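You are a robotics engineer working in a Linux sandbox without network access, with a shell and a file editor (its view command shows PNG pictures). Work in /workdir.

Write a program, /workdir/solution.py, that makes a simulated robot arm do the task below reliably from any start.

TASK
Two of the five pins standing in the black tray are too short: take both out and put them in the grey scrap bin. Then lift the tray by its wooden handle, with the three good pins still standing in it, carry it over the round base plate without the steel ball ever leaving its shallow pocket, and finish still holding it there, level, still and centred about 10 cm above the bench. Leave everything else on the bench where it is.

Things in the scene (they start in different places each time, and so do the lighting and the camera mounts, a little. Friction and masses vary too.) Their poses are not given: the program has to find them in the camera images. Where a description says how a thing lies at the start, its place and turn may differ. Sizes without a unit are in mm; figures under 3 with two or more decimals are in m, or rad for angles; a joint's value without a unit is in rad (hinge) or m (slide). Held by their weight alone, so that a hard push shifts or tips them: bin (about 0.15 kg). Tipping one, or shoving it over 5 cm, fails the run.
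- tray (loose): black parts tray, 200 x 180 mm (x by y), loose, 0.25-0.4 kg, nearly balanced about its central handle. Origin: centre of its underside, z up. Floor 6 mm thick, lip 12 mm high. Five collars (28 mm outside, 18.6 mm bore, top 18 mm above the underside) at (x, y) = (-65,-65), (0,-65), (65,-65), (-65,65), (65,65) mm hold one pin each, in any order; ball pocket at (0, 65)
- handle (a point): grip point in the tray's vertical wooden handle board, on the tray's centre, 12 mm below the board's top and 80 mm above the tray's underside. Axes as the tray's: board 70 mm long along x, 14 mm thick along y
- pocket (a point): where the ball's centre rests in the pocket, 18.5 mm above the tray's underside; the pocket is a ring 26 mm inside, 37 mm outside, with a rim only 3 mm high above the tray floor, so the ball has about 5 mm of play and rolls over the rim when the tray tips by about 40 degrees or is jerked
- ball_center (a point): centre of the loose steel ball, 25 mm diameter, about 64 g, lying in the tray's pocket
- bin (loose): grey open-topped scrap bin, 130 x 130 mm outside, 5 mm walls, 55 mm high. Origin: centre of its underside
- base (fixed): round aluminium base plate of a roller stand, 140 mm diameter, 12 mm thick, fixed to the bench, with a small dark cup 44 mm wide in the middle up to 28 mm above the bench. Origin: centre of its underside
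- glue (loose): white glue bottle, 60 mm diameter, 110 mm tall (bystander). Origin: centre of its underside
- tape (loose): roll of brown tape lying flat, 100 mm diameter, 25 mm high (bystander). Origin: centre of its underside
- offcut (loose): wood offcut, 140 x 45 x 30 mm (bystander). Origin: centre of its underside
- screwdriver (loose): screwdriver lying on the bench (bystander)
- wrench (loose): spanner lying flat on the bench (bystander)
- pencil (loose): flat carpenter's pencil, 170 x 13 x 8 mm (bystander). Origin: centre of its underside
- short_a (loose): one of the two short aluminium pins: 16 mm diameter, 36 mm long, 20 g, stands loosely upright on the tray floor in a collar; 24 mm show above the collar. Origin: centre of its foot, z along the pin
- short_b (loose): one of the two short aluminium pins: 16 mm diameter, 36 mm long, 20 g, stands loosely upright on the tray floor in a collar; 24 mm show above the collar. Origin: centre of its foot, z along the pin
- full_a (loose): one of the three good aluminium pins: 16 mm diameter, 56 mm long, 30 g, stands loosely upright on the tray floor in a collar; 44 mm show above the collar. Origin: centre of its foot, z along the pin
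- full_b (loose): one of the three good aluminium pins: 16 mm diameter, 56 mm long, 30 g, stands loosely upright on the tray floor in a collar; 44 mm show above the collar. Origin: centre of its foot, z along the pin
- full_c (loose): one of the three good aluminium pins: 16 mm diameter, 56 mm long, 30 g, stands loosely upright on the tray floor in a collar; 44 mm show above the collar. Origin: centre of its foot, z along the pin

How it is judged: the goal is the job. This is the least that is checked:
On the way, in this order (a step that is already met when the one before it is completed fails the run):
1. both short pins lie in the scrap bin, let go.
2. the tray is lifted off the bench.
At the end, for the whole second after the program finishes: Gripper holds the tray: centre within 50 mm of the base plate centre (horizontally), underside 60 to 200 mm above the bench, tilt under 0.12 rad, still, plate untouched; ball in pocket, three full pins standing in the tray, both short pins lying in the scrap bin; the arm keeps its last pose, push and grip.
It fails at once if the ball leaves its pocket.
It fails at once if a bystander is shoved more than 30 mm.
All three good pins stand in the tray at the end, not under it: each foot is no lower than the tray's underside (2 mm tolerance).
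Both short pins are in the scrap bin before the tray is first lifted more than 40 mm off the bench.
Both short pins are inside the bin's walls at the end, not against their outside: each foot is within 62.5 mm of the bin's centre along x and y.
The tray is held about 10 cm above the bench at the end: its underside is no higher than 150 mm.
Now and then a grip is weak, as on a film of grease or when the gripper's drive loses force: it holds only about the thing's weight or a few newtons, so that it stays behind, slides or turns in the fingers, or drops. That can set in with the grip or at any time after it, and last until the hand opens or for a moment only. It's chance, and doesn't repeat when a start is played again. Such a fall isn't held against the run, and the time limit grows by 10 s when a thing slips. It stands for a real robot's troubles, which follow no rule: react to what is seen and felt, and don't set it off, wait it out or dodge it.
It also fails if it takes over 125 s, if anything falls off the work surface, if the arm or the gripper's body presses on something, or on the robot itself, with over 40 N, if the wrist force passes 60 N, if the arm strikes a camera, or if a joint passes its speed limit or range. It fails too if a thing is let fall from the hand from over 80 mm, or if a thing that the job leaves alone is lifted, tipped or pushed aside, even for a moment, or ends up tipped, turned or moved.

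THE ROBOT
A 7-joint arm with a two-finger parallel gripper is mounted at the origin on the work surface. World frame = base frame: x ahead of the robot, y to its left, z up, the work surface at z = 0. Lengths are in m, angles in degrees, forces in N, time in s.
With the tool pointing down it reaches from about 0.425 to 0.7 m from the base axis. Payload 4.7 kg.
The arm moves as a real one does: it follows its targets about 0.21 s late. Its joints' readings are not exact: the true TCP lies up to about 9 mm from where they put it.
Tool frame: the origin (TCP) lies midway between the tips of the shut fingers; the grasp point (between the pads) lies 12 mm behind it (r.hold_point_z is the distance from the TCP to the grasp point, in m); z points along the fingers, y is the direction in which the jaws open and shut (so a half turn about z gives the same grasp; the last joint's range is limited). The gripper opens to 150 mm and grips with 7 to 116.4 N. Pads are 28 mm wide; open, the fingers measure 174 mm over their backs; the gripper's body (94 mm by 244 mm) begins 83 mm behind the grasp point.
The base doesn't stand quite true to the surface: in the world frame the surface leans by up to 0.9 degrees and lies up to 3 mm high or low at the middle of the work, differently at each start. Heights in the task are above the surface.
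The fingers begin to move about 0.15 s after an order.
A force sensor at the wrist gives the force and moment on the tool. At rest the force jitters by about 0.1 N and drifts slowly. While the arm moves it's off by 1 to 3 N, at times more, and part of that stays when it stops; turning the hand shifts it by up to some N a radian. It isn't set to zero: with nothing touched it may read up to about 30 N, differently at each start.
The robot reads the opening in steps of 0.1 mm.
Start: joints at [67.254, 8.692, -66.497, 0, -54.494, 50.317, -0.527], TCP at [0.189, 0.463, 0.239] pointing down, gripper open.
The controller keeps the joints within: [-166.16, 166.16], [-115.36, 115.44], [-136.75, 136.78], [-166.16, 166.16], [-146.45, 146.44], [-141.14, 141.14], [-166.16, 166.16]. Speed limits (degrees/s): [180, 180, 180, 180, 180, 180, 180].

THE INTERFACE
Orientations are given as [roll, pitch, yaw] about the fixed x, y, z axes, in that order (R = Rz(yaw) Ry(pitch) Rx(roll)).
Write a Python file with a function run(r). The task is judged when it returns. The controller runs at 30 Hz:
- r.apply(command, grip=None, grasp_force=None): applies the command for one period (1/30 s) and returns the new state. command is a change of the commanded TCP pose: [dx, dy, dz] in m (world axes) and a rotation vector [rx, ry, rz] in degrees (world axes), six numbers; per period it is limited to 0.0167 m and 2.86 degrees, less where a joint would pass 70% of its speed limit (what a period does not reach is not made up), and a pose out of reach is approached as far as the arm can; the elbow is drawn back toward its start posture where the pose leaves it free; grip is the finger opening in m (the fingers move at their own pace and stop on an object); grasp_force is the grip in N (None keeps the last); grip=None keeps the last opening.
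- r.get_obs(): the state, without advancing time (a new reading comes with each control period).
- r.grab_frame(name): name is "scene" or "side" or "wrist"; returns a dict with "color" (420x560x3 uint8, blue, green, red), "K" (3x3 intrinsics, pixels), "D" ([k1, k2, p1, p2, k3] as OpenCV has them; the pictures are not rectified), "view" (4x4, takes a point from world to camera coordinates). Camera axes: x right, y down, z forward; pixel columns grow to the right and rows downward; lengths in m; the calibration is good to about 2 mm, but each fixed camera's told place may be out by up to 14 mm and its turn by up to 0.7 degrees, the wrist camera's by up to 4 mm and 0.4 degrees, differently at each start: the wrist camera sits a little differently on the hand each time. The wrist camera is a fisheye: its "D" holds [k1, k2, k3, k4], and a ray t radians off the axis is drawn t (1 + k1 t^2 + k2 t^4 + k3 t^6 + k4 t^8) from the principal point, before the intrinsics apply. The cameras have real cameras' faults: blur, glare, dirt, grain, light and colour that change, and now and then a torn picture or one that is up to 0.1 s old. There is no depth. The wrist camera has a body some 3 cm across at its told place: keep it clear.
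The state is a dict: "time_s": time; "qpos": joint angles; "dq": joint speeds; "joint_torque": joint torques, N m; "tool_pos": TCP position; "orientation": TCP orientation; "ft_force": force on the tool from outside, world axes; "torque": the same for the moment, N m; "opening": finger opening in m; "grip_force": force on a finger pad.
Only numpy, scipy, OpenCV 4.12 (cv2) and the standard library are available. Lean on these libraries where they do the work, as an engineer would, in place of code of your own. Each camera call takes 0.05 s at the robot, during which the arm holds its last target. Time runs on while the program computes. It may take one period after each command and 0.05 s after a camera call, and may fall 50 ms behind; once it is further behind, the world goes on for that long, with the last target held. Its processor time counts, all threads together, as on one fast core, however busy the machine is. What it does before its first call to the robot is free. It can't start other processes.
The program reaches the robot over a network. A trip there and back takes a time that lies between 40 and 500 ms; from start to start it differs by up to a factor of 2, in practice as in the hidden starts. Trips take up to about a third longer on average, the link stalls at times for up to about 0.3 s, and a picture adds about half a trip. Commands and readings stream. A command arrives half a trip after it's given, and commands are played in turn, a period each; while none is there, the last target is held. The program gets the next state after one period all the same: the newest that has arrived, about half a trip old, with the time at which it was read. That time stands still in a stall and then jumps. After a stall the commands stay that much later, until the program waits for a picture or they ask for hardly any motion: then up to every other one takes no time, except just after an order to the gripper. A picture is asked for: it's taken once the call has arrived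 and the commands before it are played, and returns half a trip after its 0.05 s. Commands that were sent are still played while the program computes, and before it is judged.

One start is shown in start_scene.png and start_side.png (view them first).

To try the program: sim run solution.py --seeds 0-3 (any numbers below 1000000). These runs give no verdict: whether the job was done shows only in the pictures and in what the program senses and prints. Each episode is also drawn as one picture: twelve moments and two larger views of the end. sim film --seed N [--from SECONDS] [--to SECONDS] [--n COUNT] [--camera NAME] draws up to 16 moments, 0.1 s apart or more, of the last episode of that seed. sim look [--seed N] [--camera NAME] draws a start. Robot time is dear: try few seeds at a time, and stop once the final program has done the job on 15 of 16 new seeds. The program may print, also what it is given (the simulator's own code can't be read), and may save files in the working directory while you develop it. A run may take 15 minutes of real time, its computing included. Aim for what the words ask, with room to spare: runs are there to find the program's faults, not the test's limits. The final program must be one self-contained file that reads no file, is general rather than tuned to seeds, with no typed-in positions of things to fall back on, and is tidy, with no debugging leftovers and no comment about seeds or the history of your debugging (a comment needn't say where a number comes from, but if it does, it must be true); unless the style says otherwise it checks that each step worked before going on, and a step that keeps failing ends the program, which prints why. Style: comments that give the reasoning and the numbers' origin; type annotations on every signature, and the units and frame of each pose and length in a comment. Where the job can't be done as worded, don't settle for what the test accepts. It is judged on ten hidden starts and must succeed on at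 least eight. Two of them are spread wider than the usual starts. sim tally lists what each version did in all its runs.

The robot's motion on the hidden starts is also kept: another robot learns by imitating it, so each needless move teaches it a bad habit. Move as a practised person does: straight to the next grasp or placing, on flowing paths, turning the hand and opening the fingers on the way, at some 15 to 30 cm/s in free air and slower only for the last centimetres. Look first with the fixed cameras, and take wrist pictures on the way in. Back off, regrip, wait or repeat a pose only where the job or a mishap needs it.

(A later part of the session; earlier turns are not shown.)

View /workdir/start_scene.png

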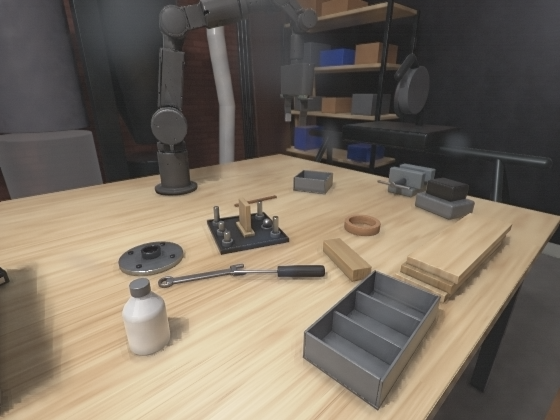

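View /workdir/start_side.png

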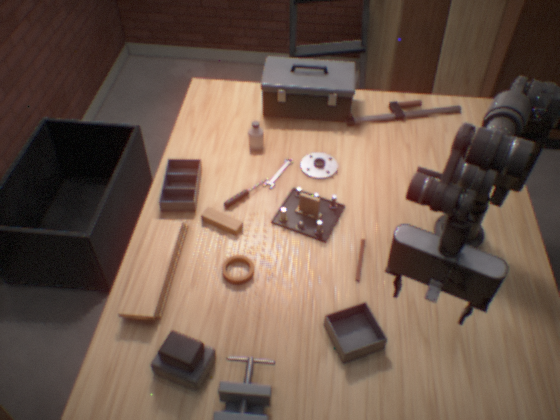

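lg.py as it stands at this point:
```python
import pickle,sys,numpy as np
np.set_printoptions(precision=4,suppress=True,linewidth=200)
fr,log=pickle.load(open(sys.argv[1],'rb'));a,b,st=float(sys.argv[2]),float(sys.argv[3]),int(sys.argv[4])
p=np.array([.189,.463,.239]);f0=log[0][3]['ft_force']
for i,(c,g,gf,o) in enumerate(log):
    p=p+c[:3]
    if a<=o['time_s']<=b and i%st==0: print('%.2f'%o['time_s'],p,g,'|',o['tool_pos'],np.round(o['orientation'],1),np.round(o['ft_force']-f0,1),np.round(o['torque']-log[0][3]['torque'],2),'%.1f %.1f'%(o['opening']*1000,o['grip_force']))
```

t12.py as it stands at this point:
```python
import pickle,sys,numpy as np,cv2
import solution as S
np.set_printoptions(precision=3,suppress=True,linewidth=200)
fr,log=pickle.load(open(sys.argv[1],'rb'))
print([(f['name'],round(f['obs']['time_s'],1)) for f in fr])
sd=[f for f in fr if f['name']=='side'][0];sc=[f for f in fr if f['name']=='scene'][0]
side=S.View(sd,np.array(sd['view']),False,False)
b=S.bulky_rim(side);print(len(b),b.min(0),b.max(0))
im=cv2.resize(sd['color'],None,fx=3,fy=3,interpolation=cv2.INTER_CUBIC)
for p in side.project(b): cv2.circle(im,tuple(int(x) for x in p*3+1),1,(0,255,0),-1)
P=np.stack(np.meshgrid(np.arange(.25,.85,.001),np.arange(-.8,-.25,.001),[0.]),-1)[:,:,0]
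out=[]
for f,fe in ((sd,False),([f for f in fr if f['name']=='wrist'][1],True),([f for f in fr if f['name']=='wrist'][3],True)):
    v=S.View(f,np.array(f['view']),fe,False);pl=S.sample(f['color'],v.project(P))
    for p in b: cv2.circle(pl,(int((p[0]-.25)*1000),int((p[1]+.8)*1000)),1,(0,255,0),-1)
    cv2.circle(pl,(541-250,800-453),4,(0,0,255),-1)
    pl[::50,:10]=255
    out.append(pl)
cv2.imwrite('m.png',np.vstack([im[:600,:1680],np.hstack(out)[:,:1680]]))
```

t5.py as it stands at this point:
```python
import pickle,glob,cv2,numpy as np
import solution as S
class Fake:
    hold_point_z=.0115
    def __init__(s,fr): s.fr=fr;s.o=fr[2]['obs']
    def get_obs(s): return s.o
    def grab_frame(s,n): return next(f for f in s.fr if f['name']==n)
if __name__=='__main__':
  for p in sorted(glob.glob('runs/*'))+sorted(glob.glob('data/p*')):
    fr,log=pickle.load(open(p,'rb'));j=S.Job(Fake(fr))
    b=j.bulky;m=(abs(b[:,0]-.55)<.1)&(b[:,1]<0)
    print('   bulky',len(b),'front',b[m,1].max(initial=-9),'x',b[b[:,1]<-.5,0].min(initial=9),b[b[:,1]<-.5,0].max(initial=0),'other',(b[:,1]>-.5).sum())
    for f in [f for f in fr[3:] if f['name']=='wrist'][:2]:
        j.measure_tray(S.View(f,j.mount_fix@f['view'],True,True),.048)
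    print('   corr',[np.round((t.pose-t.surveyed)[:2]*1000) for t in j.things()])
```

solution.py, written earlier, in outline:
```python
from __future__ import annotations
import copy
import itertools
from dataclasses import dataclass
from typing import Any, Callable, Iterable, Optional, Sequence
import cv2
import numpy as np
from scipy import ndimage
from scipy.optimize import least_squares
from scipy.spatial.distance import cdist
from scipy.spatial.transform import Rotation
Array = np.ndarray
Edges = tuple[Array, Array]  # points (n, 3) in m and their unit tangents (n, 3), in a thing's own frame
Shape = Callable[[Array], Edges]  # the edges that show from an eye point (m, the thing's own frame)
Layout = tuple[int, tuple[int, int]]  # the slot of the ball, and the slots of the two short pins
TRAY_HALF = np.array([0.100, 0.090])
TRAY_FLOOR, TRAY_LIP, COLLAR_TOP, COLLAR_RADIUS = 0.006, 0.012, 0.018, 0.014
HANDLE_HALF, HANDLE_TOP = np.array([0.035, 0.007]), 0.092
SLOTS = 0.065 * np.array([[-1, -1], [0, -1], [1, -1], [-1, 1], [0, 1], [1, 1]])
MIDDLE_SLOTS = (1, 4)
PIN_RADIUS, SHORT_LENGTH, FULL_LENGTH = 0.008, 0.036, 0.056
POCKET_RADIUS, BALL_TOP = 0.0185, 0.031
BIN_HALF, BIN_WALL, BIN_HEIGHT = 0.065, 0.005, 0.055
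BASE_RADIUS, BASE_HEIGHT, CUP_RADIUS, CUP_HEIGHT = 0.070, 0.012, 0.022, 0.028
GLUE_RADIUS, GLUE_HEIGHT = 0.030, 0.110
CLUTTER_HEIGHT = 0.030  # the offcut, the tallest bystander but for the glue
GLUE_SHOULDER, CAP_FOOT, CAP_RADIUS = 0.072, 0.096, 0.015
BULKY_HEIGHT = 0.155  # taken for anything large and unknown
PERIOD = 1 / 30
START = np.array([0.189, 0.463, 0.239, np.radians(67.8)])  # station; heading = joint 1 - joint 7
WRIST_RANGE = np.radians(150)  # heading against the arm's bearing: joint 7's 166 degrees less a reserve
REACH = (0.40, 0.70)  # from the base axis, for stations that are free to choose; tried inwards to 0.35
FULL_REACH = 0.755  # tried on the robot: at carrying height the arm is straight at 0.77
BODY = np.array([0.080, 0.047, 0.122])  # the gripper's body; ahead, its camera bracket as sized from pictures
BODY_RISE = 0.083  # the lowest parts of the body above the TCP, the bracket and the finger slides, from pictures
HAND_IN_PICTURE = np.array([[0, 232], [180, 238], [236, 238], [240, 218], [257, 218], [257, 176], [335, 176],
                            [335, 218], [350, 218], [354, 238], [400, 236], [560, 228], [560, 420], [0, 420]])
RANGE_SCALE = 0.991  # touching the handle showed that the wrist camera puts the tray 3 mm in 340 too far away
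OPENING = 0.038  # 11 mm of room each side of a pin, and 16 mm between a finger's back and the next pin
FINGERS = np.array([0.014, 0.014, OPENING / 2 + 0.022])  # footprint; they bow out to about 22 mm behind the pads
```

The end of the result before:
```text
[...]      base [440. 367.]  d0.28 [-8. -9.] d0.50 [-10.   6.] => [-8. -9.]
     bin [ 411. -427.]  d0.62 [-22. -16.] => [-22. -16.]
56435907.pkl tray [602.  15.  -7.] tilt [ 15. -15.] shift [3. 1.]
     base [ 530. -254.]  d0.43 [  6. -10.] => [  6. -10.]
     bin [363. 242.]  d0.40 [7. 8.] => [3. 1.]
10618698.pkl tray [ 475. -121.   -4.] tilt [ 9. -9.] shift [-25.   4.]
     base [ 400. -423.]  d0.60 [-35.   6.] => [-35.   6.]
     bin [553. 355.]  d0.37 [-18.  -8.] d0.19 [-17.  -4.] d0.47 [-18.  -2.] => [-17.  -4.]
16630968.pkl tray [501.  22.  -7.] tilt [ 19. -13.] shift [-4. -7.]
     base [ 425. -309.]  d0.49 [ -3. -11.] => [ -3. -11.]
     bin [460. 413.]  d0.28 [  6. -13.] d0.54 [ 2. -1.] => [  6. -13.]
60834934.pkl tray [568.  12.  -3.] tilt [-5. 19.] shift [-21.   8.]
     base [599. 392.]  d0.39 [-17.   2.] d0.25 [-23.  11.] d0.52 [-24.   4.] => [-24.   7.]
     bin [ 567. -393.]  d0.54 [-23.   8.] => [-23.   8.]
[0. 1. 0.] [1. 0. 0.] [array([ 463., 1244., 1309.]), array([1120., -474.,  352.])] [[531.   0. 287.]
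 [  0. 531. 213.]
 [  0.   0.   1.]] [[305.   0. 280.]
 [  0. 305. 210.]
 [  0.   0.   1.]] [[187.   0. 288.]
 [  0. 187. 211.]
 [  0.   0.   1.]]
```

```bash
cd /workdir && cp solution.py sol_v2.py && cat ed.py && python - <<'E'
import pickle,glob,numpy as np
for p in sorted(glob.glob('runs/*')):
    fr,log=pickle.load(open(p,'rb'))
    I=[i for i in range(1,len(log)) if log[i][1]==0 and log[i][2]==70 and (log[i-1][1]!=0 or log[i-1][2]!=70)]
    if not I: continue
    i=I[-1]+10
    if i>=len(log): continue
    a,b=log[i][3],log[-1][3]
    print(p[-10:],np.round(b['ft_force']-a['ft_force'],1),'turn',round((b['orientation'][2]-a['orientation'][2]+180)%360-180))
E
```

```text
s=open('solution.py').read()
def rep(a,b):
    global s
    assert s.count(a)==1,(s.count(a),a)
    s=s.replace(a,b)
def between(a,b,new):
    global s
    i=s.index(a);j=s.index(b,i);s=s[:i]+new+s[j:]
def save(): open('solution.py','w').write(s)
109018.pkl [-1.5 -1.4 -3.8] turn -1
022983.pkl [-0.   4.5 -3.9] turn 1
349315.pkl [-0.1 -0.1 -3.7] turn 0
181845.pkl [ 0.5  1.1 -5.2] turn 0
997567.pkl [-0.3 -0.8 -2.9] turn 0
008808.pkl [-0.4 -0.  -3.6] turn 0
085516.pkl [ 1.5  0.1 -2.9] turn -25
159014.pkl [ 0.5  0.7 -3.1] turn 0
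501276.pkl [ 0.1 -0.5 -4.6] turn 0
556772.pkl [-3.3  5.5 -3.4] turn 0
979395.pkl [ 1.3 -1.  -4.7] turn 0
562400.pkl [ 0.8 -0.4 -4.1] turn 0
162881.pkl [-0.2  0.1 -5.7] turn 0
766744.pkl [-0.   0.9 -3.4] turn 0
706628.pkl [ 3.2  3.  -4. ] turn 0
217444.pkl [ 0.3 -0.5 -3.9] turn 0
694149.pkl [-0.1  0.4 -5.3] turn 0
405001.pkl [-0.1  0.8 -5.2] turn 0
305595.pkl [ 0.   1.1 -4.4] turn 0
397967.pkl [ 0.4 -0.2 -4.7] turn 0
482878.pkl [ 0.1  0.2 -5.1] turn 0
395836.pkl [-0.4 -0.1 -3.3] turn 0
806528.pkl [-2.5 17.4 -1.6] turn 2
713429.pkl [ 1.9 19.3  0.1] turn -5
```

```bash
cd /workdir && python lg.py runs/r15902806528.pkl 0 99 1 | tail -4; python t12.py runs/r15902806528.pkl; sim tally | tail -30
```

View /workdir/m.png

```text
35.30 [ 0.55   -0.4558  0.1571] 0.0 | [ 0.5537 -0.4392  0.1591] [179.2  -0.9 173.7] [-1.8 17.7 -2. ] [4.96 0.3  1.47] 14.0 71.1
35.33 [ 0.55   -0.4558  0.1571] 0.0 | [ 0.5537 -0.4392  0.1591] [179.2  -0.9 173.7] [-1.8 17.7 -1.9] [4.94 0.3  1.47] 14.0 71.1
35.38 [ 0.55   -0.4558  0.1571] 0.0 | [ 0.5537 -0.4392  0.1591] [179.2  -0.9 173.7] [-1.8 17.8 -1.9] [4.96 0.32 1.47] 14.0 71.1
35.75 [ 0.55   -0.4558  0.1571] 0.0 | [ 0.5538 -0.4393  0.1588] [179.2  -0.9 173.7] [-2.1 18.1 -1.4] [5.07 0.4  1.48] 14.0 71.1
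[('side', 0.2), ('scene', 0.6), ('wrist', 1.1), ('wrist', 3.6), ('wrist', 9.4), ('wrist', 16.1), ('wrist', 27.1), ('wrist', 34.0), ('wrist', 34.5), ('wrist', 35.1), ('wrist', 35.7)]
330 [ 0.36 -0.8   0.  ] [ 0.7  -0.62  0.  ]
version 1, probe.py: 2 runs, on seeds 0-1; peak wrist force 0 N, highest fall 0 mm, largest shift of a thing to be left alone 0 mm
version 2, probe.py: 2 runs, on seeds 0,4; peak wrist force 4 N, highest fall 0 mm, largest shift of a thing to be left alone 0 mm
version 3, probe.py: 12 runs, on seeds 5-16; peak wrist force 11 N, highest fall 0 mm, largest shift of a thing to be left alone 0 mm
version 4, touch.py: 4 runs, on seeds 20-23; peak wrist force 12 N, highest fall 0 mm, largest shift of a thing to be left alone 0 mm
version 5, dev.py: 4 runs, on seeds 20-23; peak wrist force 25 N, highest fall 19 mm, largest shift of a thing to be left alone 0 mm
version 6, dev.py: 9 runs, on seeds 21,23-29,109; peak wrist force 22 N, highest fall 14 mm, largest shift of a thing to be left alone 0 mm
version 7, inj.py: 10 runs, on seeds 30-37; peak wrist force 64 N, highest fall 97 mm, largest shift of a thing to be left alone 0 mm
version 8, inj2.py: 4 runs, on seeds 38-41; peak wrist force 20 N, highest fall 20 mm, largest shift of a thing to be left alone 0 mm
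version 9, reach.py: 1 runs, on seeds 20; peak wrist force 5 N, highest fall 0 mm, largest shift of a thing to be left alone 0 mm
version 10, solution.py as it stands: 16 runs, on seeds 100-115; peak wrist force 25 N, highest fall 17 mm, largest shift of a thing to be left alone 0 mm
```

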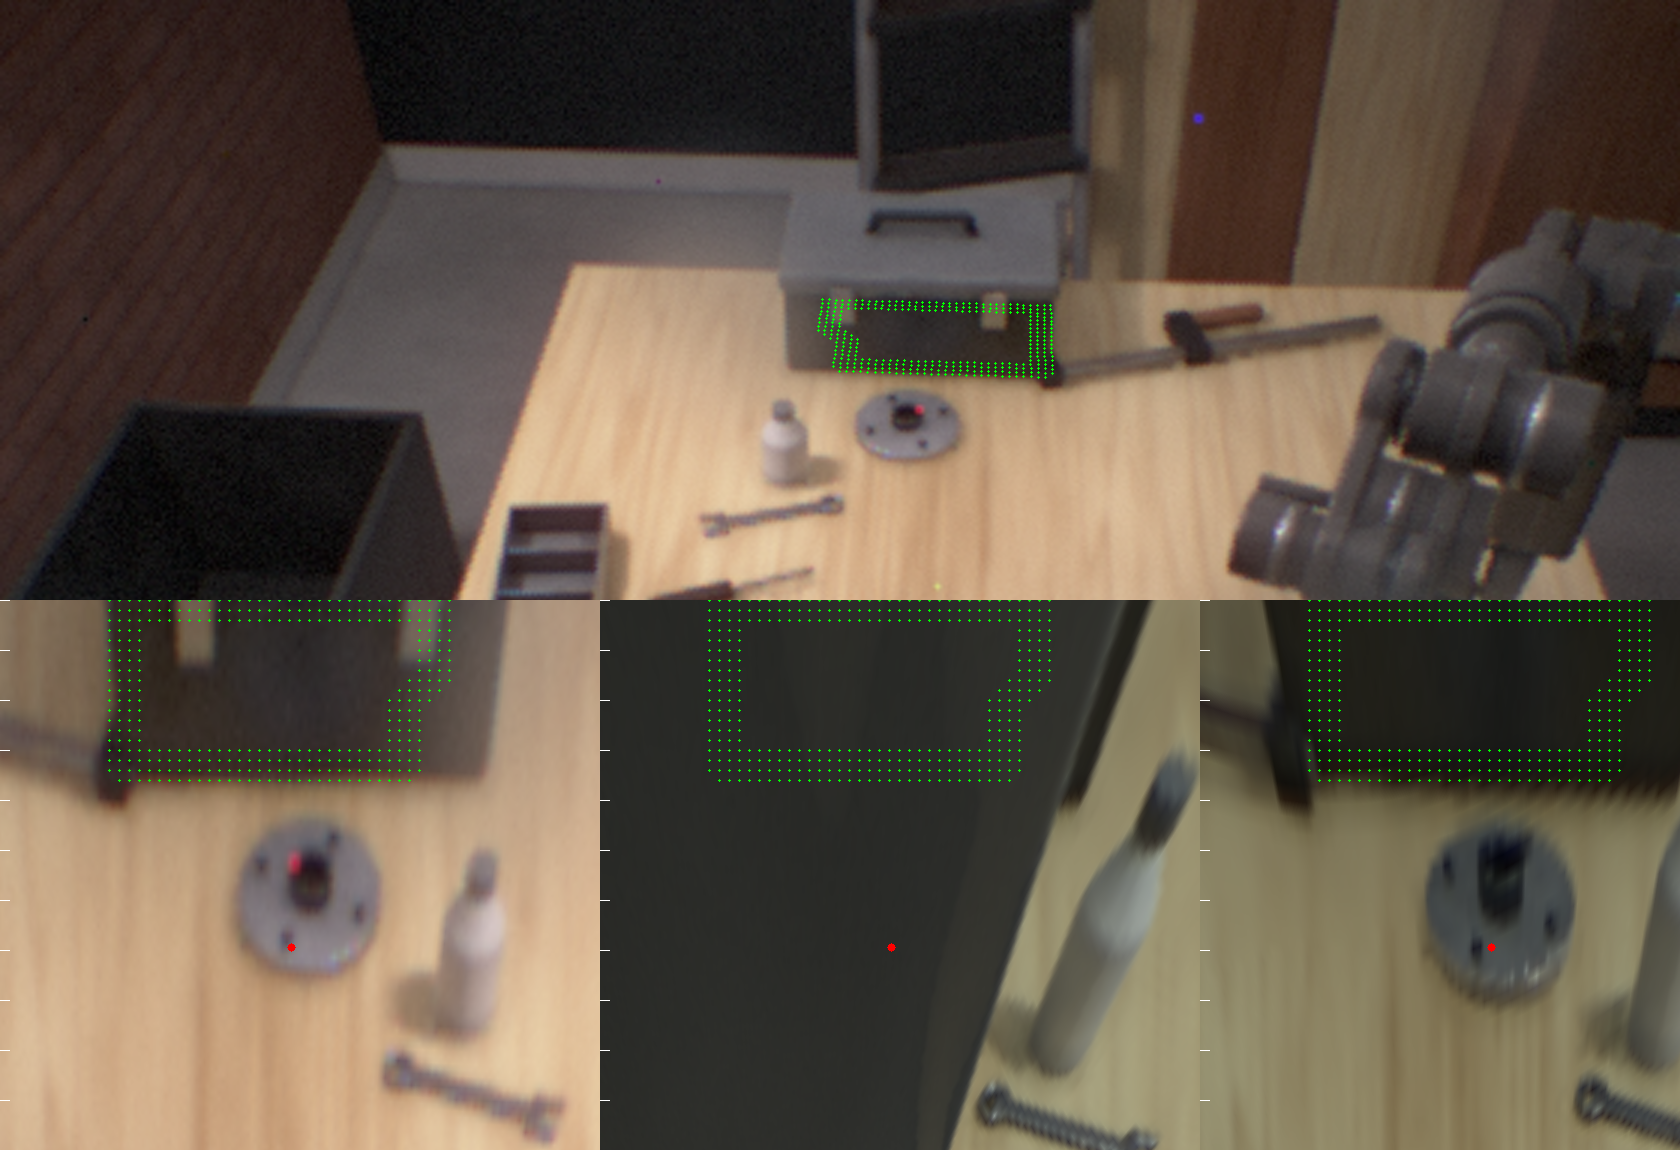

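```bash
cd /workdir && cat > t14.py <<'E'
import pickle,glob,numpy as np,cv2
import solution as S
from t5 import Fake
seen=set();R=[];close=[]
for p in sorted(glob.glob('runs/*'))+sorted(glob.glob('data/p*')):
    fr,log=pickle.load(open(p,'rb'))
    j=S.Job(Fake(fr))
    for f in fr[3:]:
        e=np.linalg.inv(f['view'])[:3,3]
        if f['name']=='wrist' and e[1]<-.2: close.append((p,f,j.mount_fix,e))
    key=tuple(np.round(np.array(fr[0]['view']).ravel(),4))
    if key in seen: continue
    seen.add(key)
    W=[S.View(f,j.mount_fix@f['view'],True,True) for f in fr[3:] if f['name']=='wrist'][:3]
    if not W: continue
    t0=j.tray.copy();j.measure_tray(W[0],.048);sh=j.tray[:2]-t0[:2]
    side=S.View(fr[0],np.array(fr[0]['view']),False,False)
    P=np.stack(np.meshgrid(np.arange(.48,.6,.002),np.arange(-.68,-.5,.001),[0.]),-1)[:,:,0]
    l=np.median(S.sample(side.light,side.project(P)),axis=1);lo=l[:20].mean()
    k=np.argmax(l>lo+.25);foot=P[k,0,1]
    b=j.bulky;m=(abs(b[:,0]-.55)<.1)&(b[:,1]<0)
    R.append((sh[1],foot,b[m,1].max(),j.tray[1],j.bench,j.base.surveyed[1],j.bin.surveyed[1]))
    print(p[-10:],np.round(np.array(R[-1])*1000))
R=np.array(R)
for c in (1,2):
    k=np.polyfit(R[:,0],R[:,c],1);print(k,np.std(R[:,c]-np.polyval(k,R[:,0])),np.std(R[:,c]+R[:,0]),np.std(R[:,c]))
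pickle.dump(close,open('close.pk','wb'))
for p,f,m,e in close: print(p[-10:],e.round(3))
E
python t14.py
```

```text
787859.pkl [ -11. -563. -550.   43.   -2.  426. -411.]
900199.pkl [  -0. -604. -570.  -60.   -3.  203. -442.]
109018.pkl [   5. -571. -570.  -31.   -5. -358.  302.]
022983.pkl [  -6. -549. -550.   33.   -7.  302. -402.]
181845.pkl [   7. -562. -560.    1.   -6. -304.  320.]
008808.pkl [ -10. -553. -540.  -50.   -5.  302. -407.]
085516.pkl [ -11. -555. -550.    4.   -9. -417.  312.]
159014.pkl [  -5. -550. -540.   -6.   -3.  262. -295.]
501276.pkl [  -7. -548. -670.  127.   -3.  426. -270.]
556772.pkl [ -29. -535. -540.  105.   -6.  441. -264.]
964231.pkl [  11. -578. -570.  -89.   -5. -432.  385.]
979395.pkl [  -1. -573. -560.   97.   -8.  441. -373.]
562400.pkl [ -16. -541. -540.  103.   -7.  272. -383.]
162881.pkl [ -13. -541. -540. -108.   -7. -313.  267.]
766744.pkl [  -7. -541. -530.  111.   -8. -358.  452.]
706628.pkl [ -12. -547. -550. -117.   -8. -348.  311.]
217444.pkl [   7. -591. -590.   31.   -8. -348.  253.]
405001.pkl [  10. -579. -570.  -40.   -2. -353.  335.]
397967.pkl [ -11. -538. -510.  -36.   -3. -263.  375.]
482878.pkl [  -3. -570. -570.   81.   -4. -388.  444.]
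395836.pkl [  13. -557. -570.   47.   -6.  312. -246.]
806528.pkl [  28. -622. -620.  117.   -8. -492.  321.]
713429.pkl [ -21. -539. -540.  103.   -2. -402.  390.]
a/p000.pkl [ -13. -530. -530.   85.   -3. -348.  384.]
a/p001.pkl [ -12. -552. -550. -102.   -3. -343.  384.]
706135.pkl [  -8. -548. -540.   -9.   -5.  242. -251.]
508266.pkl [  -8. -536. -540.   80.   -6. -373.  457.]
062592.pkl [  18. -581. -580.  -32.   -4.  391. -314.]
292610.pkl [  -8. -563. -560.  -88.   -3. -278.  453.]
464001.pkl [ -24. -528. -530.  -84.   -6.  297. -294.]
168018.pkl [  -5. -570. -560.  -75.   -6.  277. -412.]
418097.pkl [ -40. -509. -510.   -6.   -5. -328.  361.]
512471.pkl [  -0. -572. -560.  -61.   -6.  367. -427.]
435907.pkl [   1. -562. -560.   15.   -7. -254.  242.]
618698.pkl [   4. -564. -560. -121.   -4. -423.  355.]
630968.pkl [  -7. -539. -530.   22.   -7. -309.  413.]
834934.pkl [   8. -583. -570.   12.   -3.  392. -393.]
[-1.43269938 -0.56484579] 0.012056705610218208 0.013276746579586872 0.022004847065486673
[-1.32847219 -0.5626141 ] 0.022475610707741782 0.022868412445004534 0.028222221583149458
109018.pkl [ 0.508 -0.425  0.361]
181845.pkl [ 0.568 -0.287  0.386]
997567.pkl [ 0.557 -0.216  0.336]
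085516.pkl [ 0.503 -0.412  0.356]
562400.pkl [ 0.564 -0.209  0.33 ]
562400.pkl [ 0.56  -0.21   0.329]
562400.pkl [ 0.56  -0.21   0.329]
162881.pkl [ 0.634 -0.205  0.333]
162881.pkl [ 0.654 -0.235  0.329]
162881.pkl [ 0.656 -0.236  0.329]
162881.pkl [ 0.519 -0.303  0.359]
162881.pkl [ 0.52  -0.305  0.372]
766744.pkl [ 0.521 -0.372  0.355]
706628.pkl [ 0.548 -0.428  0.362]
217444.pkl [ 0.574 -0.406  0.36 ]
694149.pkl [ 0.4   -0.373  0.358]
405001.pkl [ 0.447 -0.41   0.364]
305595.pkl [ 0.497 -0.426  0.36 ]
397967.pkl [ 0.329 -0.35   0.363]
482878.pkl [ 0.56  -0.361  0.36 ]
806528.pkl [ 0.627 -0.446  0.361]
806528.pkl [ 0.627 -0.446  0.36 ]
806528.pkl [ 0.627 -0.446  0.359]
806528.pkl [ 0.627 -0.446  0.359]
713429.pkl [ 0.56  -0.509  0.363]
a/p000.pkl [ 0.675 -0.293  0.406]
a/p001.pkl [ 0.677 -0.294  0.406]
```

```bash
cd /workdir && cat > t15.py <<'E'
import pickle,numpy as np,cv2
import solution as S
C=pickle.load(open('close.pk','rb'));rows=[];done=set()
for p,f,m,e in C:
    if (e[1]>-.36 and 'p00' not in p) or p in done: continue
    done.add(p)
    v=S.View(f,m@f['view'],True,False);r=[]
    for z in (-.005,.10,.15):
        P=np.stack(np.meshgrid(np.arange(.3,.8,.001),np.arange(-.64,-.48,.001),[z]),-1)[:,:,0]
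        im=S.sample(f['color'],v.project(P));im=(255*(im/255)**.6).astype('uint8')
        for y in (40,80,120): im[y,::4]=(0,255,0)
        cv2.putText(im,p[-10:-4]+' z%.2f'%z,(2,155),0,.4,(0,0,255));r.append(im)
    rows.append(np.hstack(r))
cv2.imwrite('m.png',np.vstack(rows))
E
python t15.py
```

View /workdir/m.png

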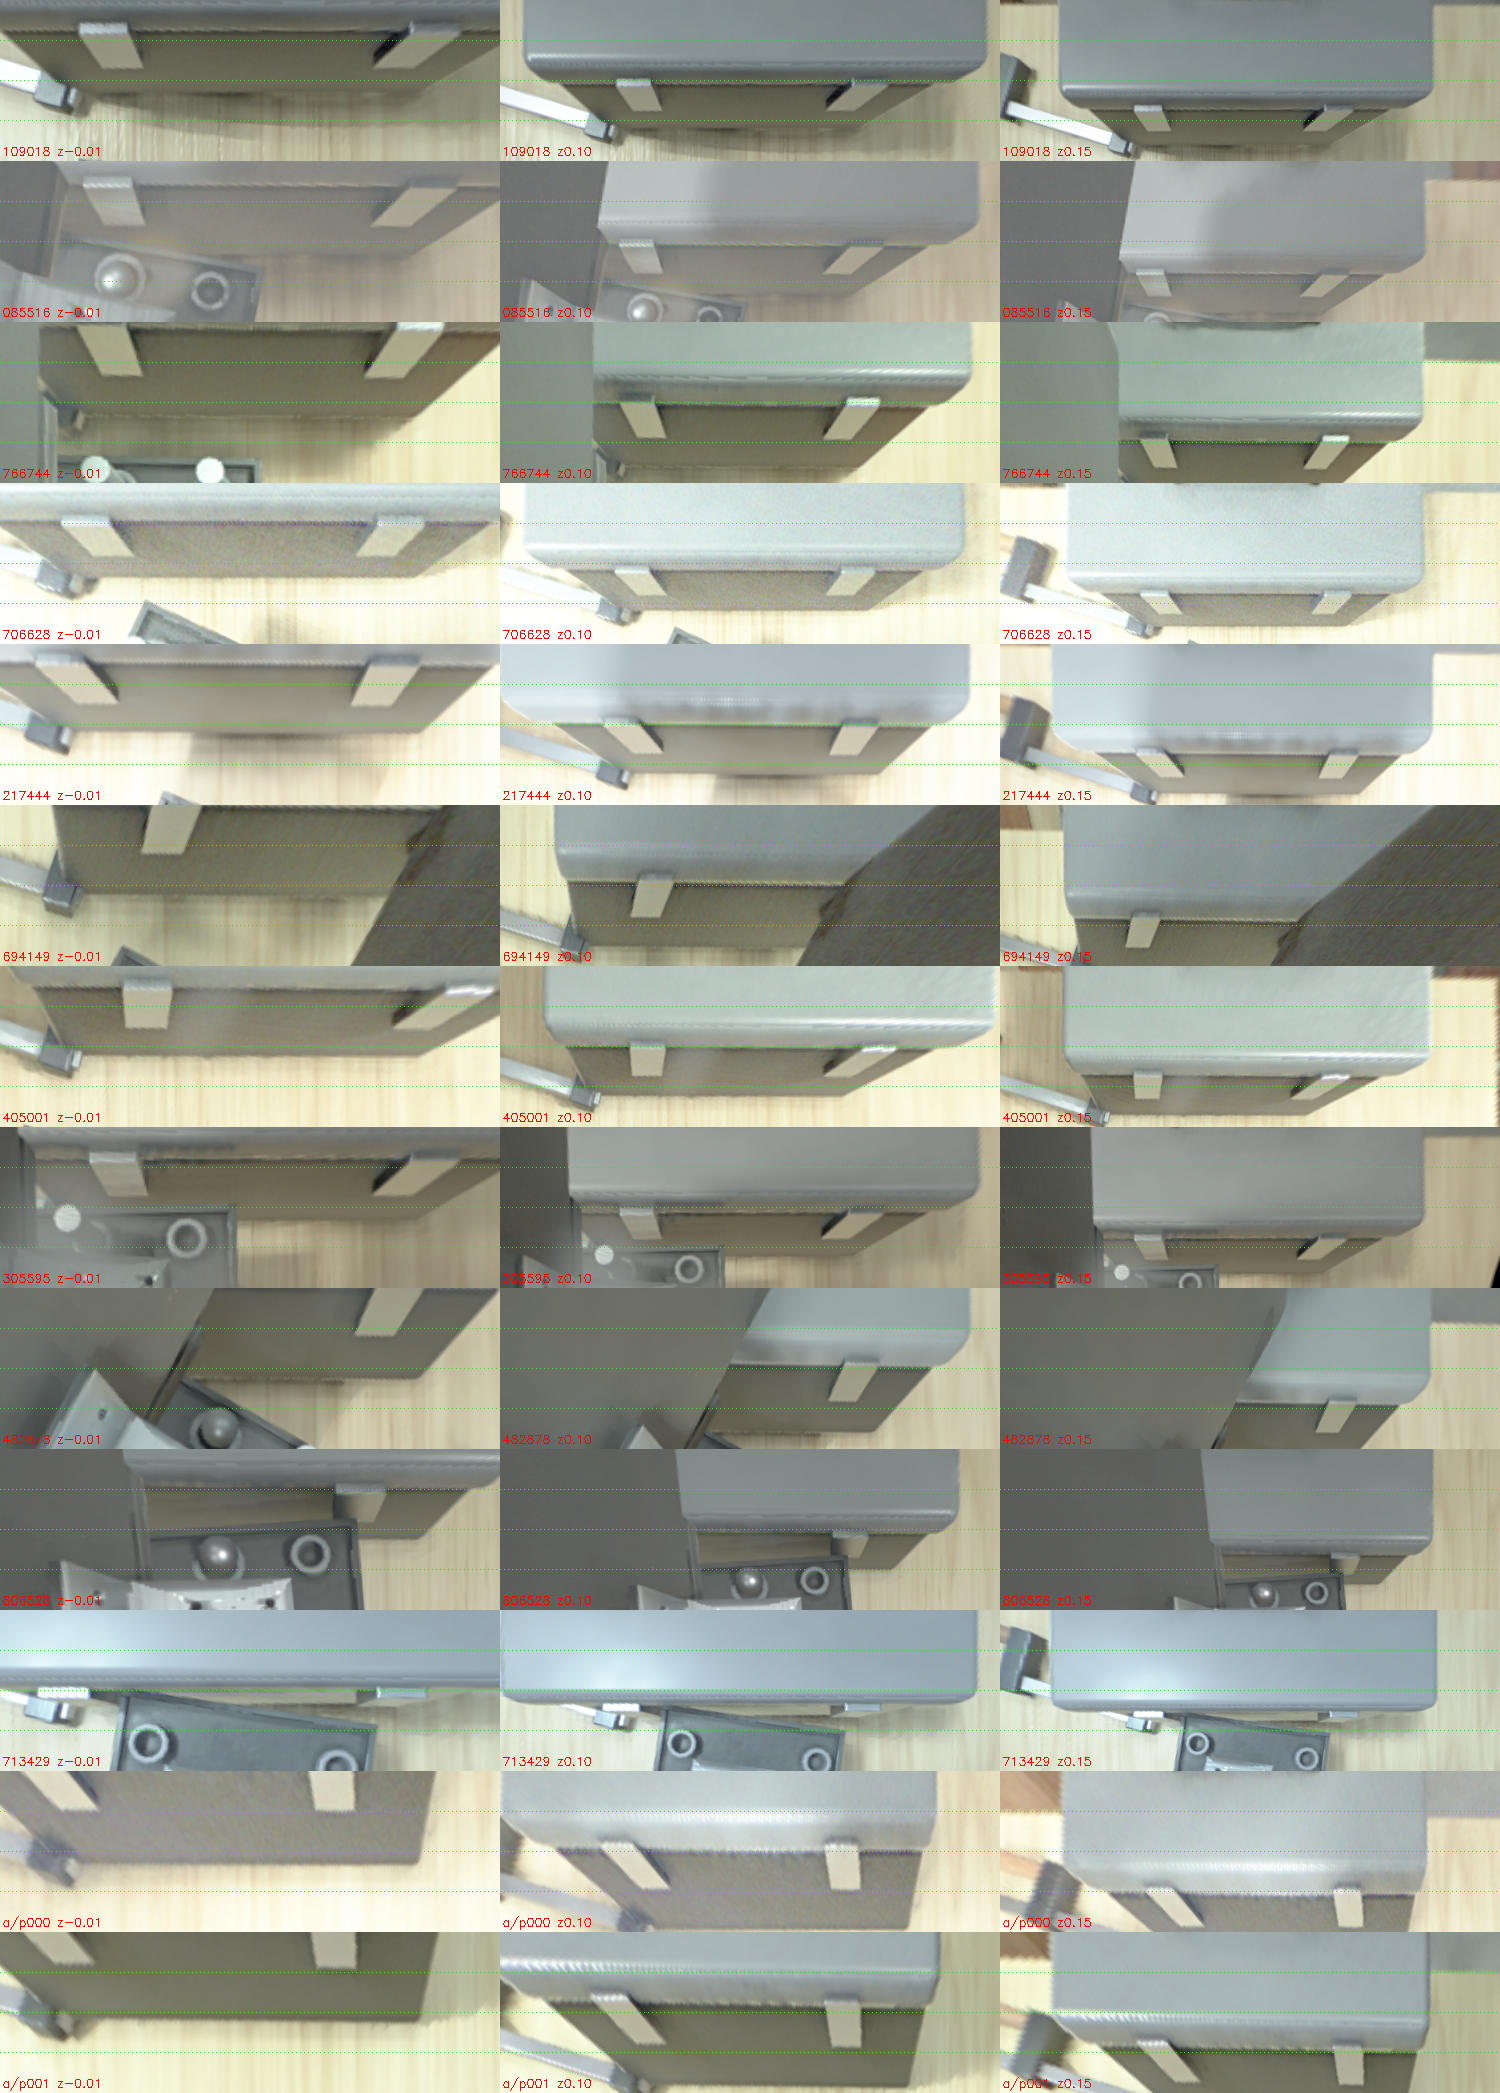

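```bash
cd /workdir && cat > t16.py <<'E'
import pickle,glob,numpy as np,cv2
import solution as S
from t5 import Fake
np.set_printoptions(precision=0,suppress=True,linewidth=200)
seen=set();R=[];N=[]
c=lambda p:complex(p[0],p[1])
for p in sorted(glob.glob('runs/*'))+sorted(glob.glob('data/p*')):
    fr,log=pickle.load(open(p,'rb'))
    key=tuple(np.round(np.array(fr[0]['view']).ravel(),4))
    if key in seen: continue
    seen.add(key);j=S.Job(Fake(fr))
    W=[S.View(f,j.mount_fix@f['view'],True,True) for f in fr[3:] if f['name']=='wrist'][:3]
    if not W: continue
    side,scene=[S.View(f,np.array(f['view']),False,False) for f in fr[:2]]
    t0=j.tray.copy();j.measure_tray(W[0],.048)
    st,t1=scene.search(S.tray_shape,t0,.054,.003,(-.06,0,.06))
    P=np.stack(np.meshgrid(np.arange(.48,.6,.002),np.arange(-.68,-.5,.001),[0.]),-1)[:,:,0]
    l=np.median(S.sample(side.light,side.project(P)),axis=1);g=np.gradient(l);foot=P[np.argmax(g>.8*g.max()),0,1]
    b=j.bulky;m=(abs(b[:,0]-.55)<.1)&(b[:,1]<0);rim=b[m,1].max()
    for n,t in (('base',j.base),('bin',j.bin),('glue',j.glue)):
        if t is None: continue
        sc,q=scene.search(t.shape,t.surveyed,.054,.003,(0,) if n!='bin' else (-.06,0,.06))
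        A=[];B=[];E=[]
        for v,tt,pp in ((side,t0,t.surveyed),(scene,t1,q)):
            e=c(v.eye);z=e+(c(pp)-e)*(c(j.tray)-e)/(c(tt)-e);u=(z-e)/abs(z-e);E.append(np.array([z.real,z.imag]))
            for d,w in ((u,1/3 if v is side else 1/6),(1j*u,1)): A.append([d.real*w,d.imag*w]);B.append(w*(d.real*z.real+d.imag*z.imag))
        x=np.linalg.lstsq(np.array(A),np.array(B),rcond=None)[0]
        if t.surveyed[1]<-.15:
            d0=E[0][1]-t.surveyed[1];d1=x[1]-t.surveyed[1]
            print(p[-10:],n,'%.2f %.2f'%(st,sc),x*1e3,'diff',(x-E[0])*1e3,'foot',np.array([foot+d0,foot+d1])*1e3,'rim',np.array([rim+d0,rim+d1])*1e3)
            if n!='glue':R.append((foot+d0,foot+d1,rim+d0,rim+d1))
        for v in W:
            u=S.Sighting(t.shape,np.r_[x,t.surveyed[2:]]);u.error=1;u.refine(v,j.bench)
            if u.error<.002+.02*.23: N.append((n,'%.2f'%sc,u.pose[:2]*1e3,(E[0]-u.pose[:2])*1e3,(x-u.pose[:2])*1e3));break
R=np.array(R)*1e3;print(np.median(R,0),R.std(0))
for n in N: print(*n)
E
python t16.py
```

```text
787859.pkl bin 0.72 0.56 [ 546. -417.] diff [-0.  9.] foot [-573. -564.] rim [-565. -556.]
787859.pkl glue 0.72 0.56 [ 710. -390.] diff [-0. -1.] foot [-572. -573.] rim [-564. -565.]
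900199.pkl bin 0.78 0.86 [ 541. -444.] diff [ 0. -2.] foot [-610. -613.] rim [-570. -573.]
900199.pkl glue 0.78 0.67 [ 693. -362.] diff [-0.  2.] foot [-612. -610.] rim [-572. -570.]
109018.pkl base 0.65 0.75 [ 490. -349.] diff [-0.  2.] foot [-535. -533.] rim [-563. -561.]
109018.pkl glue 0.65 0.60 [ 665. -316.] diff [-1.  8.] foot [-539. -531.] rim [-567. -559.]
022983.pkl bin 0.73 0.80 [ 399. -410.] diff [-0.  0.] foot [-564. -563.] rim [-558. -557.]
022983.pkl glue 0.73 0.59 [ 714. -312.] diff [-0.  0.] foot [-564. -563.] rim [-558. -557.]
181845.pkl base 0.64 0.63 [ 501. -296.] diff [ 1. -3.] foot [-555. -557.] rim [-550. -552.]
181845.pkl glue 0.64 0.57 [ 640. -363.] diff [0. 1.] foot [-556. -556.] rim [-551. -551.]
008808.pkl bin 0.62 0.76 [ 463. -422.] diff [-0. -2.] foot [-571. -573.] rim [-552. -554.]
008808.pkl glue 0.62 0.46 [ 706. -354.] diff [-0.  2.] foot [-571. -569.] rim [-552. -550.]
085516.pkl base 0.62 0.70 [ 428. -429.] diff [ 0. -0.] foot [-573. -573.] rim [-562. -562.]
085516.pkl glue 0.62 0.64 [ 663. -323.] diff [0. 4.] foot [-575. -571.] rim [-564. -560.]
159014.pkl bin 0.59 0.55 [ 448. -315.] diff [  0. -12.] foot [-558. -570.] rim [-548. -560.]
159014.pkl glue 0.59 0.44 [ 715. -376.] diff [ 1. -2.] foot [-557. -559.] rim [-547. -549.]
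501276.pkl bin 0.70 0.77 [ 440. -279.] diff [ 1. -0.] foot [-569. -569.] rim [-679. -679.]
501276.pkl glue 0.70 0.64 [ 667. -309.] diff [-0.  9.] foot [-569. -560.] rim [-679. -670.]
556772.pkl bin 0.74 0.81 [ 401. -301.] diff [-0.  2.] foot [-576. -574.] rim [-579. -577.]
556772.pkl glue 0.74 0.71 [ 717. -355.] diff [-1.  3.] foot [-577. -574.] rim [-580. -577.]
964231.pkl base 0.66 0.69 [ 431. -423.] diff [-0. -5.] foot [-566. -571.] rim [-556. -561.]
964231.pkl glue 0.66 0.63 [ 718. -319.] diff [-1.  7.] foot [-567. -560.] rim [-557. -550.]
979395.pkl bin 0.62 0.70 [ 520. -373.] diff [0. 2.] foot [-581. -579.] rim [-562. -560.]
979395.pkl glue 0.62 0.66 [ 704. -357.] diff [  2. -17.] foot [-585. -601.] rim [-566. -582.]
562400.pkl bin 0.69 0.85 [ 528. -404.] diff [0. 1.] foot [-566. -565.] rim [-562. -561.]
562400.pkl glue 0.69 0.64 [ 682. -333.] diff [-0.  9.] foot [-567. -558.] rim [-563. -554.]
162881.pkl base 0.70 0.80 [ 456. -333.] diff [-0. -4.] foot [-559. -562.] rim [-556. -559.]
162881.pkl glue 0.70 0.68 [ 700. -325.] diff [  1. -10.] foot [-558. -568.] rim [-555. -565.]
766744.pkl base 0.64 0.84 [ 450. -365.] diff [0. 5.] foot [-570. -565.] rim [-541. -536.]
766744.pkl glue 0.64 0.65 [ 721. -334.] diff [-0.  3.] foot [-567. -564.] rim [-538. -535.]
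706628.pkl base 0.69 0.80 [ 515. -370.] diff [-0. -8.] foot [-563. -571.] rim [-564. -572.]
706628.pkl glue 0.69 0.62 [ 689. -375.] diff [ 1. -7.] foot [-563. -570.] rim [-564. -571.]
217444.pkl base 0.56 0.62 [ 544. -335.] diff [-0.  2.] foot [-583. -581.] rim [-579. -577.]
217444.pkl glue 0.56 0.51 [ 693. -321.] diff [-1. 12.] foot [-585. -573.] rim [-581. -569.]
405001.pkl base 0.66 0.85 [ 433. -337.] diff [-0.  3.] foot [-569. -566.] rim [-557. -554.]
405001.pkl glue 0.66 0.71 [ 707. -385.] diff [ 0. -1.] foot [-569. -569.] rim [-557. -557.]
397967.pkl base 0.63 0.83 [ 336. -277.] diff [-0. -1.] foot [-518. -519.] rim [-523. -524.]
397967.pkl glue 0.63 0.63 [ 732. -357.] diff [-1.  8.] foot [-519. -512.] rim [-524. -517.]
482878.pkl base 0.69 0.83 [ 502. -384.] diff [0. 8.] foot [-580. -572.] rim [-574. -566.]
482878.pkl glue 0.69 0.66 [ 727. -358.] diff [-1. 12.] foot [-580. -568.] rim [-574. -562.]
395836.pkl bin 0.72 0.83 [ 432. -239.] diff [ -0. -11.] foot [-539. -550.] rim [-552. -563.]
395836.pkl glue 0.72 0.65 [ 711. -383.] diff [1. 1.] foot [-541. -540.] rim [-554. -553.]
806528.pkl base 0.71 0.83 [ 548. -448.] diff [-0.  1.] foot [-581. -580.] rim [-577. -576.]
806528.pkl glue 0.71 0.65 [ 696. -344.] diff [-0.  3.] foot [-585. -582.] rim [-581. -578.]
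713429.pkl base 0.60 0.76 [ 534. -420.] diff [-0. 13.] foot [-577. -564.] rim [-571. -558.]
713429.pkl glue 0.60 0.58 [ 693. -327.] diff [-2. 20.] foot [-576. -556.] rim [-570. -550.]
a/p000.pkl base 0.68 0.79 [ 550. -376.] diff [  1. -10.] foot [-553. -563.] rim [-548. -558.]
a/p000.pkl glue 0.68 0.59 [ 684. -323.] diff [ 1. -9.] foot [-553. -562.] rim [-548. -557.]
a/p001.pkl base 0.70 0.84 [ 497. -355.] diff [-0.  3.] foot [-569. -567.] rim [-564. -562.]
a/p001.pkl glue 0.70 0.56 [ 719. -348.] diff [0. 0.] foot [-570. -570.] rim [-565. -565.]
706135.pkl bin 0.71 0.70 [ 552. -260.] diff [0. 1.] foot [-557. -556.] rim [-549. -548.]
706135.pkl glue 0.71 0.64 [ 685. -311.] diff [0. 2.] foot [-559. -557.] rim [-551. -549.]
508266.pkl base 0.75 0.82 [ 554. -397.] diff [  1. -12.] foot [-550. -562.] rim [-551. -563.]
508266.pkl glue 0.75 0.63 [ 698. -305.] diff [ 1. -5.] foot [-551. -556.] rim [-552. -557.]
062592.pkl bin 0.64 0.67 [ 376. -293.] diff [ 0. -0.] foot [-568. -568.] rim [-559. -559.]
062592.pkl glue 0.64 0.36 [ 734. -310.] diff [-0.  5.] foot [-567. -562.] rim [-558. -553.]
292610.pkl base 0.67 0.70 [ 385. -282.] diff [0. 3.] foot [-573. -569.] rim [-568. -564.]
292610.pkl glue 0.67 0.55 [ 681. -350.] diff [-1. 13.] foot [-576. -563.] rim [-571. -558.]
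464001.pkl bin 0.66 0.84 [ 421. -327.] diff [-0. -5.] foot [-557. -562.] rim [-558. -563.]
464001.pkl glue 0.66 0.67 [ 696. -367.] diff [ 0. -3.] foot [-560. -562.] rim [-561. -563.]
168018.pkl bin 0.64 0.87 [ 399. -415.] diff [-0. -2.] foot [-567. -569.] rim [-561. -563.]
168018.pkl glue 0.64 0.65 [ 641. -355.] diff [-0. 10.] foot [-573. -563.] rim [-567. -557.]
418097.pkl base 0.71 0.84 [ 457. -378.] diff [0. 1.] foot [-567. -566.] rim [-561. -560.]
418097.pkl glue 0.71 0.55 [ 706. -333.] diff [ 0. -2.] foot [-568. -569.] rim [-562. -563.]
512471.pkl bin 0.63 0.61 [ 392. -434.] diff [-0. -9.] foot [-575. -584.] rim [-558. -567.]
512471.pkl glue 0.63 0.62 [ 729. -383.] diff [-1.  8.] foot [-579. -571.] rim [-562. -554.]
435907.pkl base 0.68 0.61 [ 533. -264.] diff [ -0. -12.] foot [-567. -578.] rim [-559. -570.]
435907.pkl glue 0.68 0.57 [ 677. -361.] diff [0. 1.] foot [-566. -566.] rim [-558. -558.]
618698.pkl base 0.69 0.87 [ 371. -416.] diff [ 0. -1.] foot [-558. -559.] rim [-553. -554.]
618698.pkl glue 0.69 0.69 [ 708. -352.] diff [-1.  5.] foot [-565. -559.] rim [-560. -554.]
630968.pkl base 0.64 0.82 [ 420. -323.] diff [ 0. -5.] foot [-553. -558.] rim [-539. -544.]
630968.pkl glue 0.64 0.46 [ 719. -381.] diff [  2. -13.] foot [-554. -567.] rim [-540. -553.]
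834934.pkl bin 0.64 0.65 [ 541. -383.] diff [ 0. -2.] foot [-574. -575.] rim [-559. -560.]
834934.pkl glue 0.64 0.41 [ 719. -397.] diff [-1. 13.] foot [-576. -564.] rim [-561. -549.]
[-567. -567. -559. -561.] [15. 14. 22. 22.]
base 0.85 [513. 203.] [-4.  0.] [-4.  4.]
bin 0.77 [440. 295.] [ 5. 11.] [ 3. -2.]
base 0.81 [579. 295.] [-0.  2.] [-1. -3.]
glue 0.59 [ 715. -313.] [-1.  0.] [-1.  0.]
glue 0.46 [ 710. -348.] [-4. -8.] [-4. -6.]
base 0.82 [487. 256.] [1. 1.] [ 1. -7.]
glue 0.44 [ 712. -374.] [3. 0.] [ 4. -2.]
base 0.75 [477. 417.] [-1.  3.] [-1.  3.]
base 0.83 [476. 442.] [ 3. -2.] [  2. -11.]
base 0.53 [355. 258.] [-4.  4.] [-5. -1.]
glue 0.64 [ 692. -333.] [-9. -8.] [-10.   1.]
bin 0.83 [375. 250.] [-8.  7.] [-7. 11.]
bin 0.79 [462. 443.] [1. 4.] [-1. -2.]
bin 0.80 [394. 430.] [-1. 11.] [-4.  2.]
base 0.80 [520. 327.] [ 2. -5.] [ 1. -8.]
bin 0.61 [497. 332.] [ 2. 12.] [1. 0.]
base 0.79 [ 553. -367.] [-4.  0.] [-3. -9.]
base 0.84 [ 498. -350.] [-1. -7.] [-1. -5.]
glue 0.56 [ 722. -347.] [-2. -2.] [-2. -1.]
bin 0.74 [536. 350.] [1. 6.] [-0. -1.]
```

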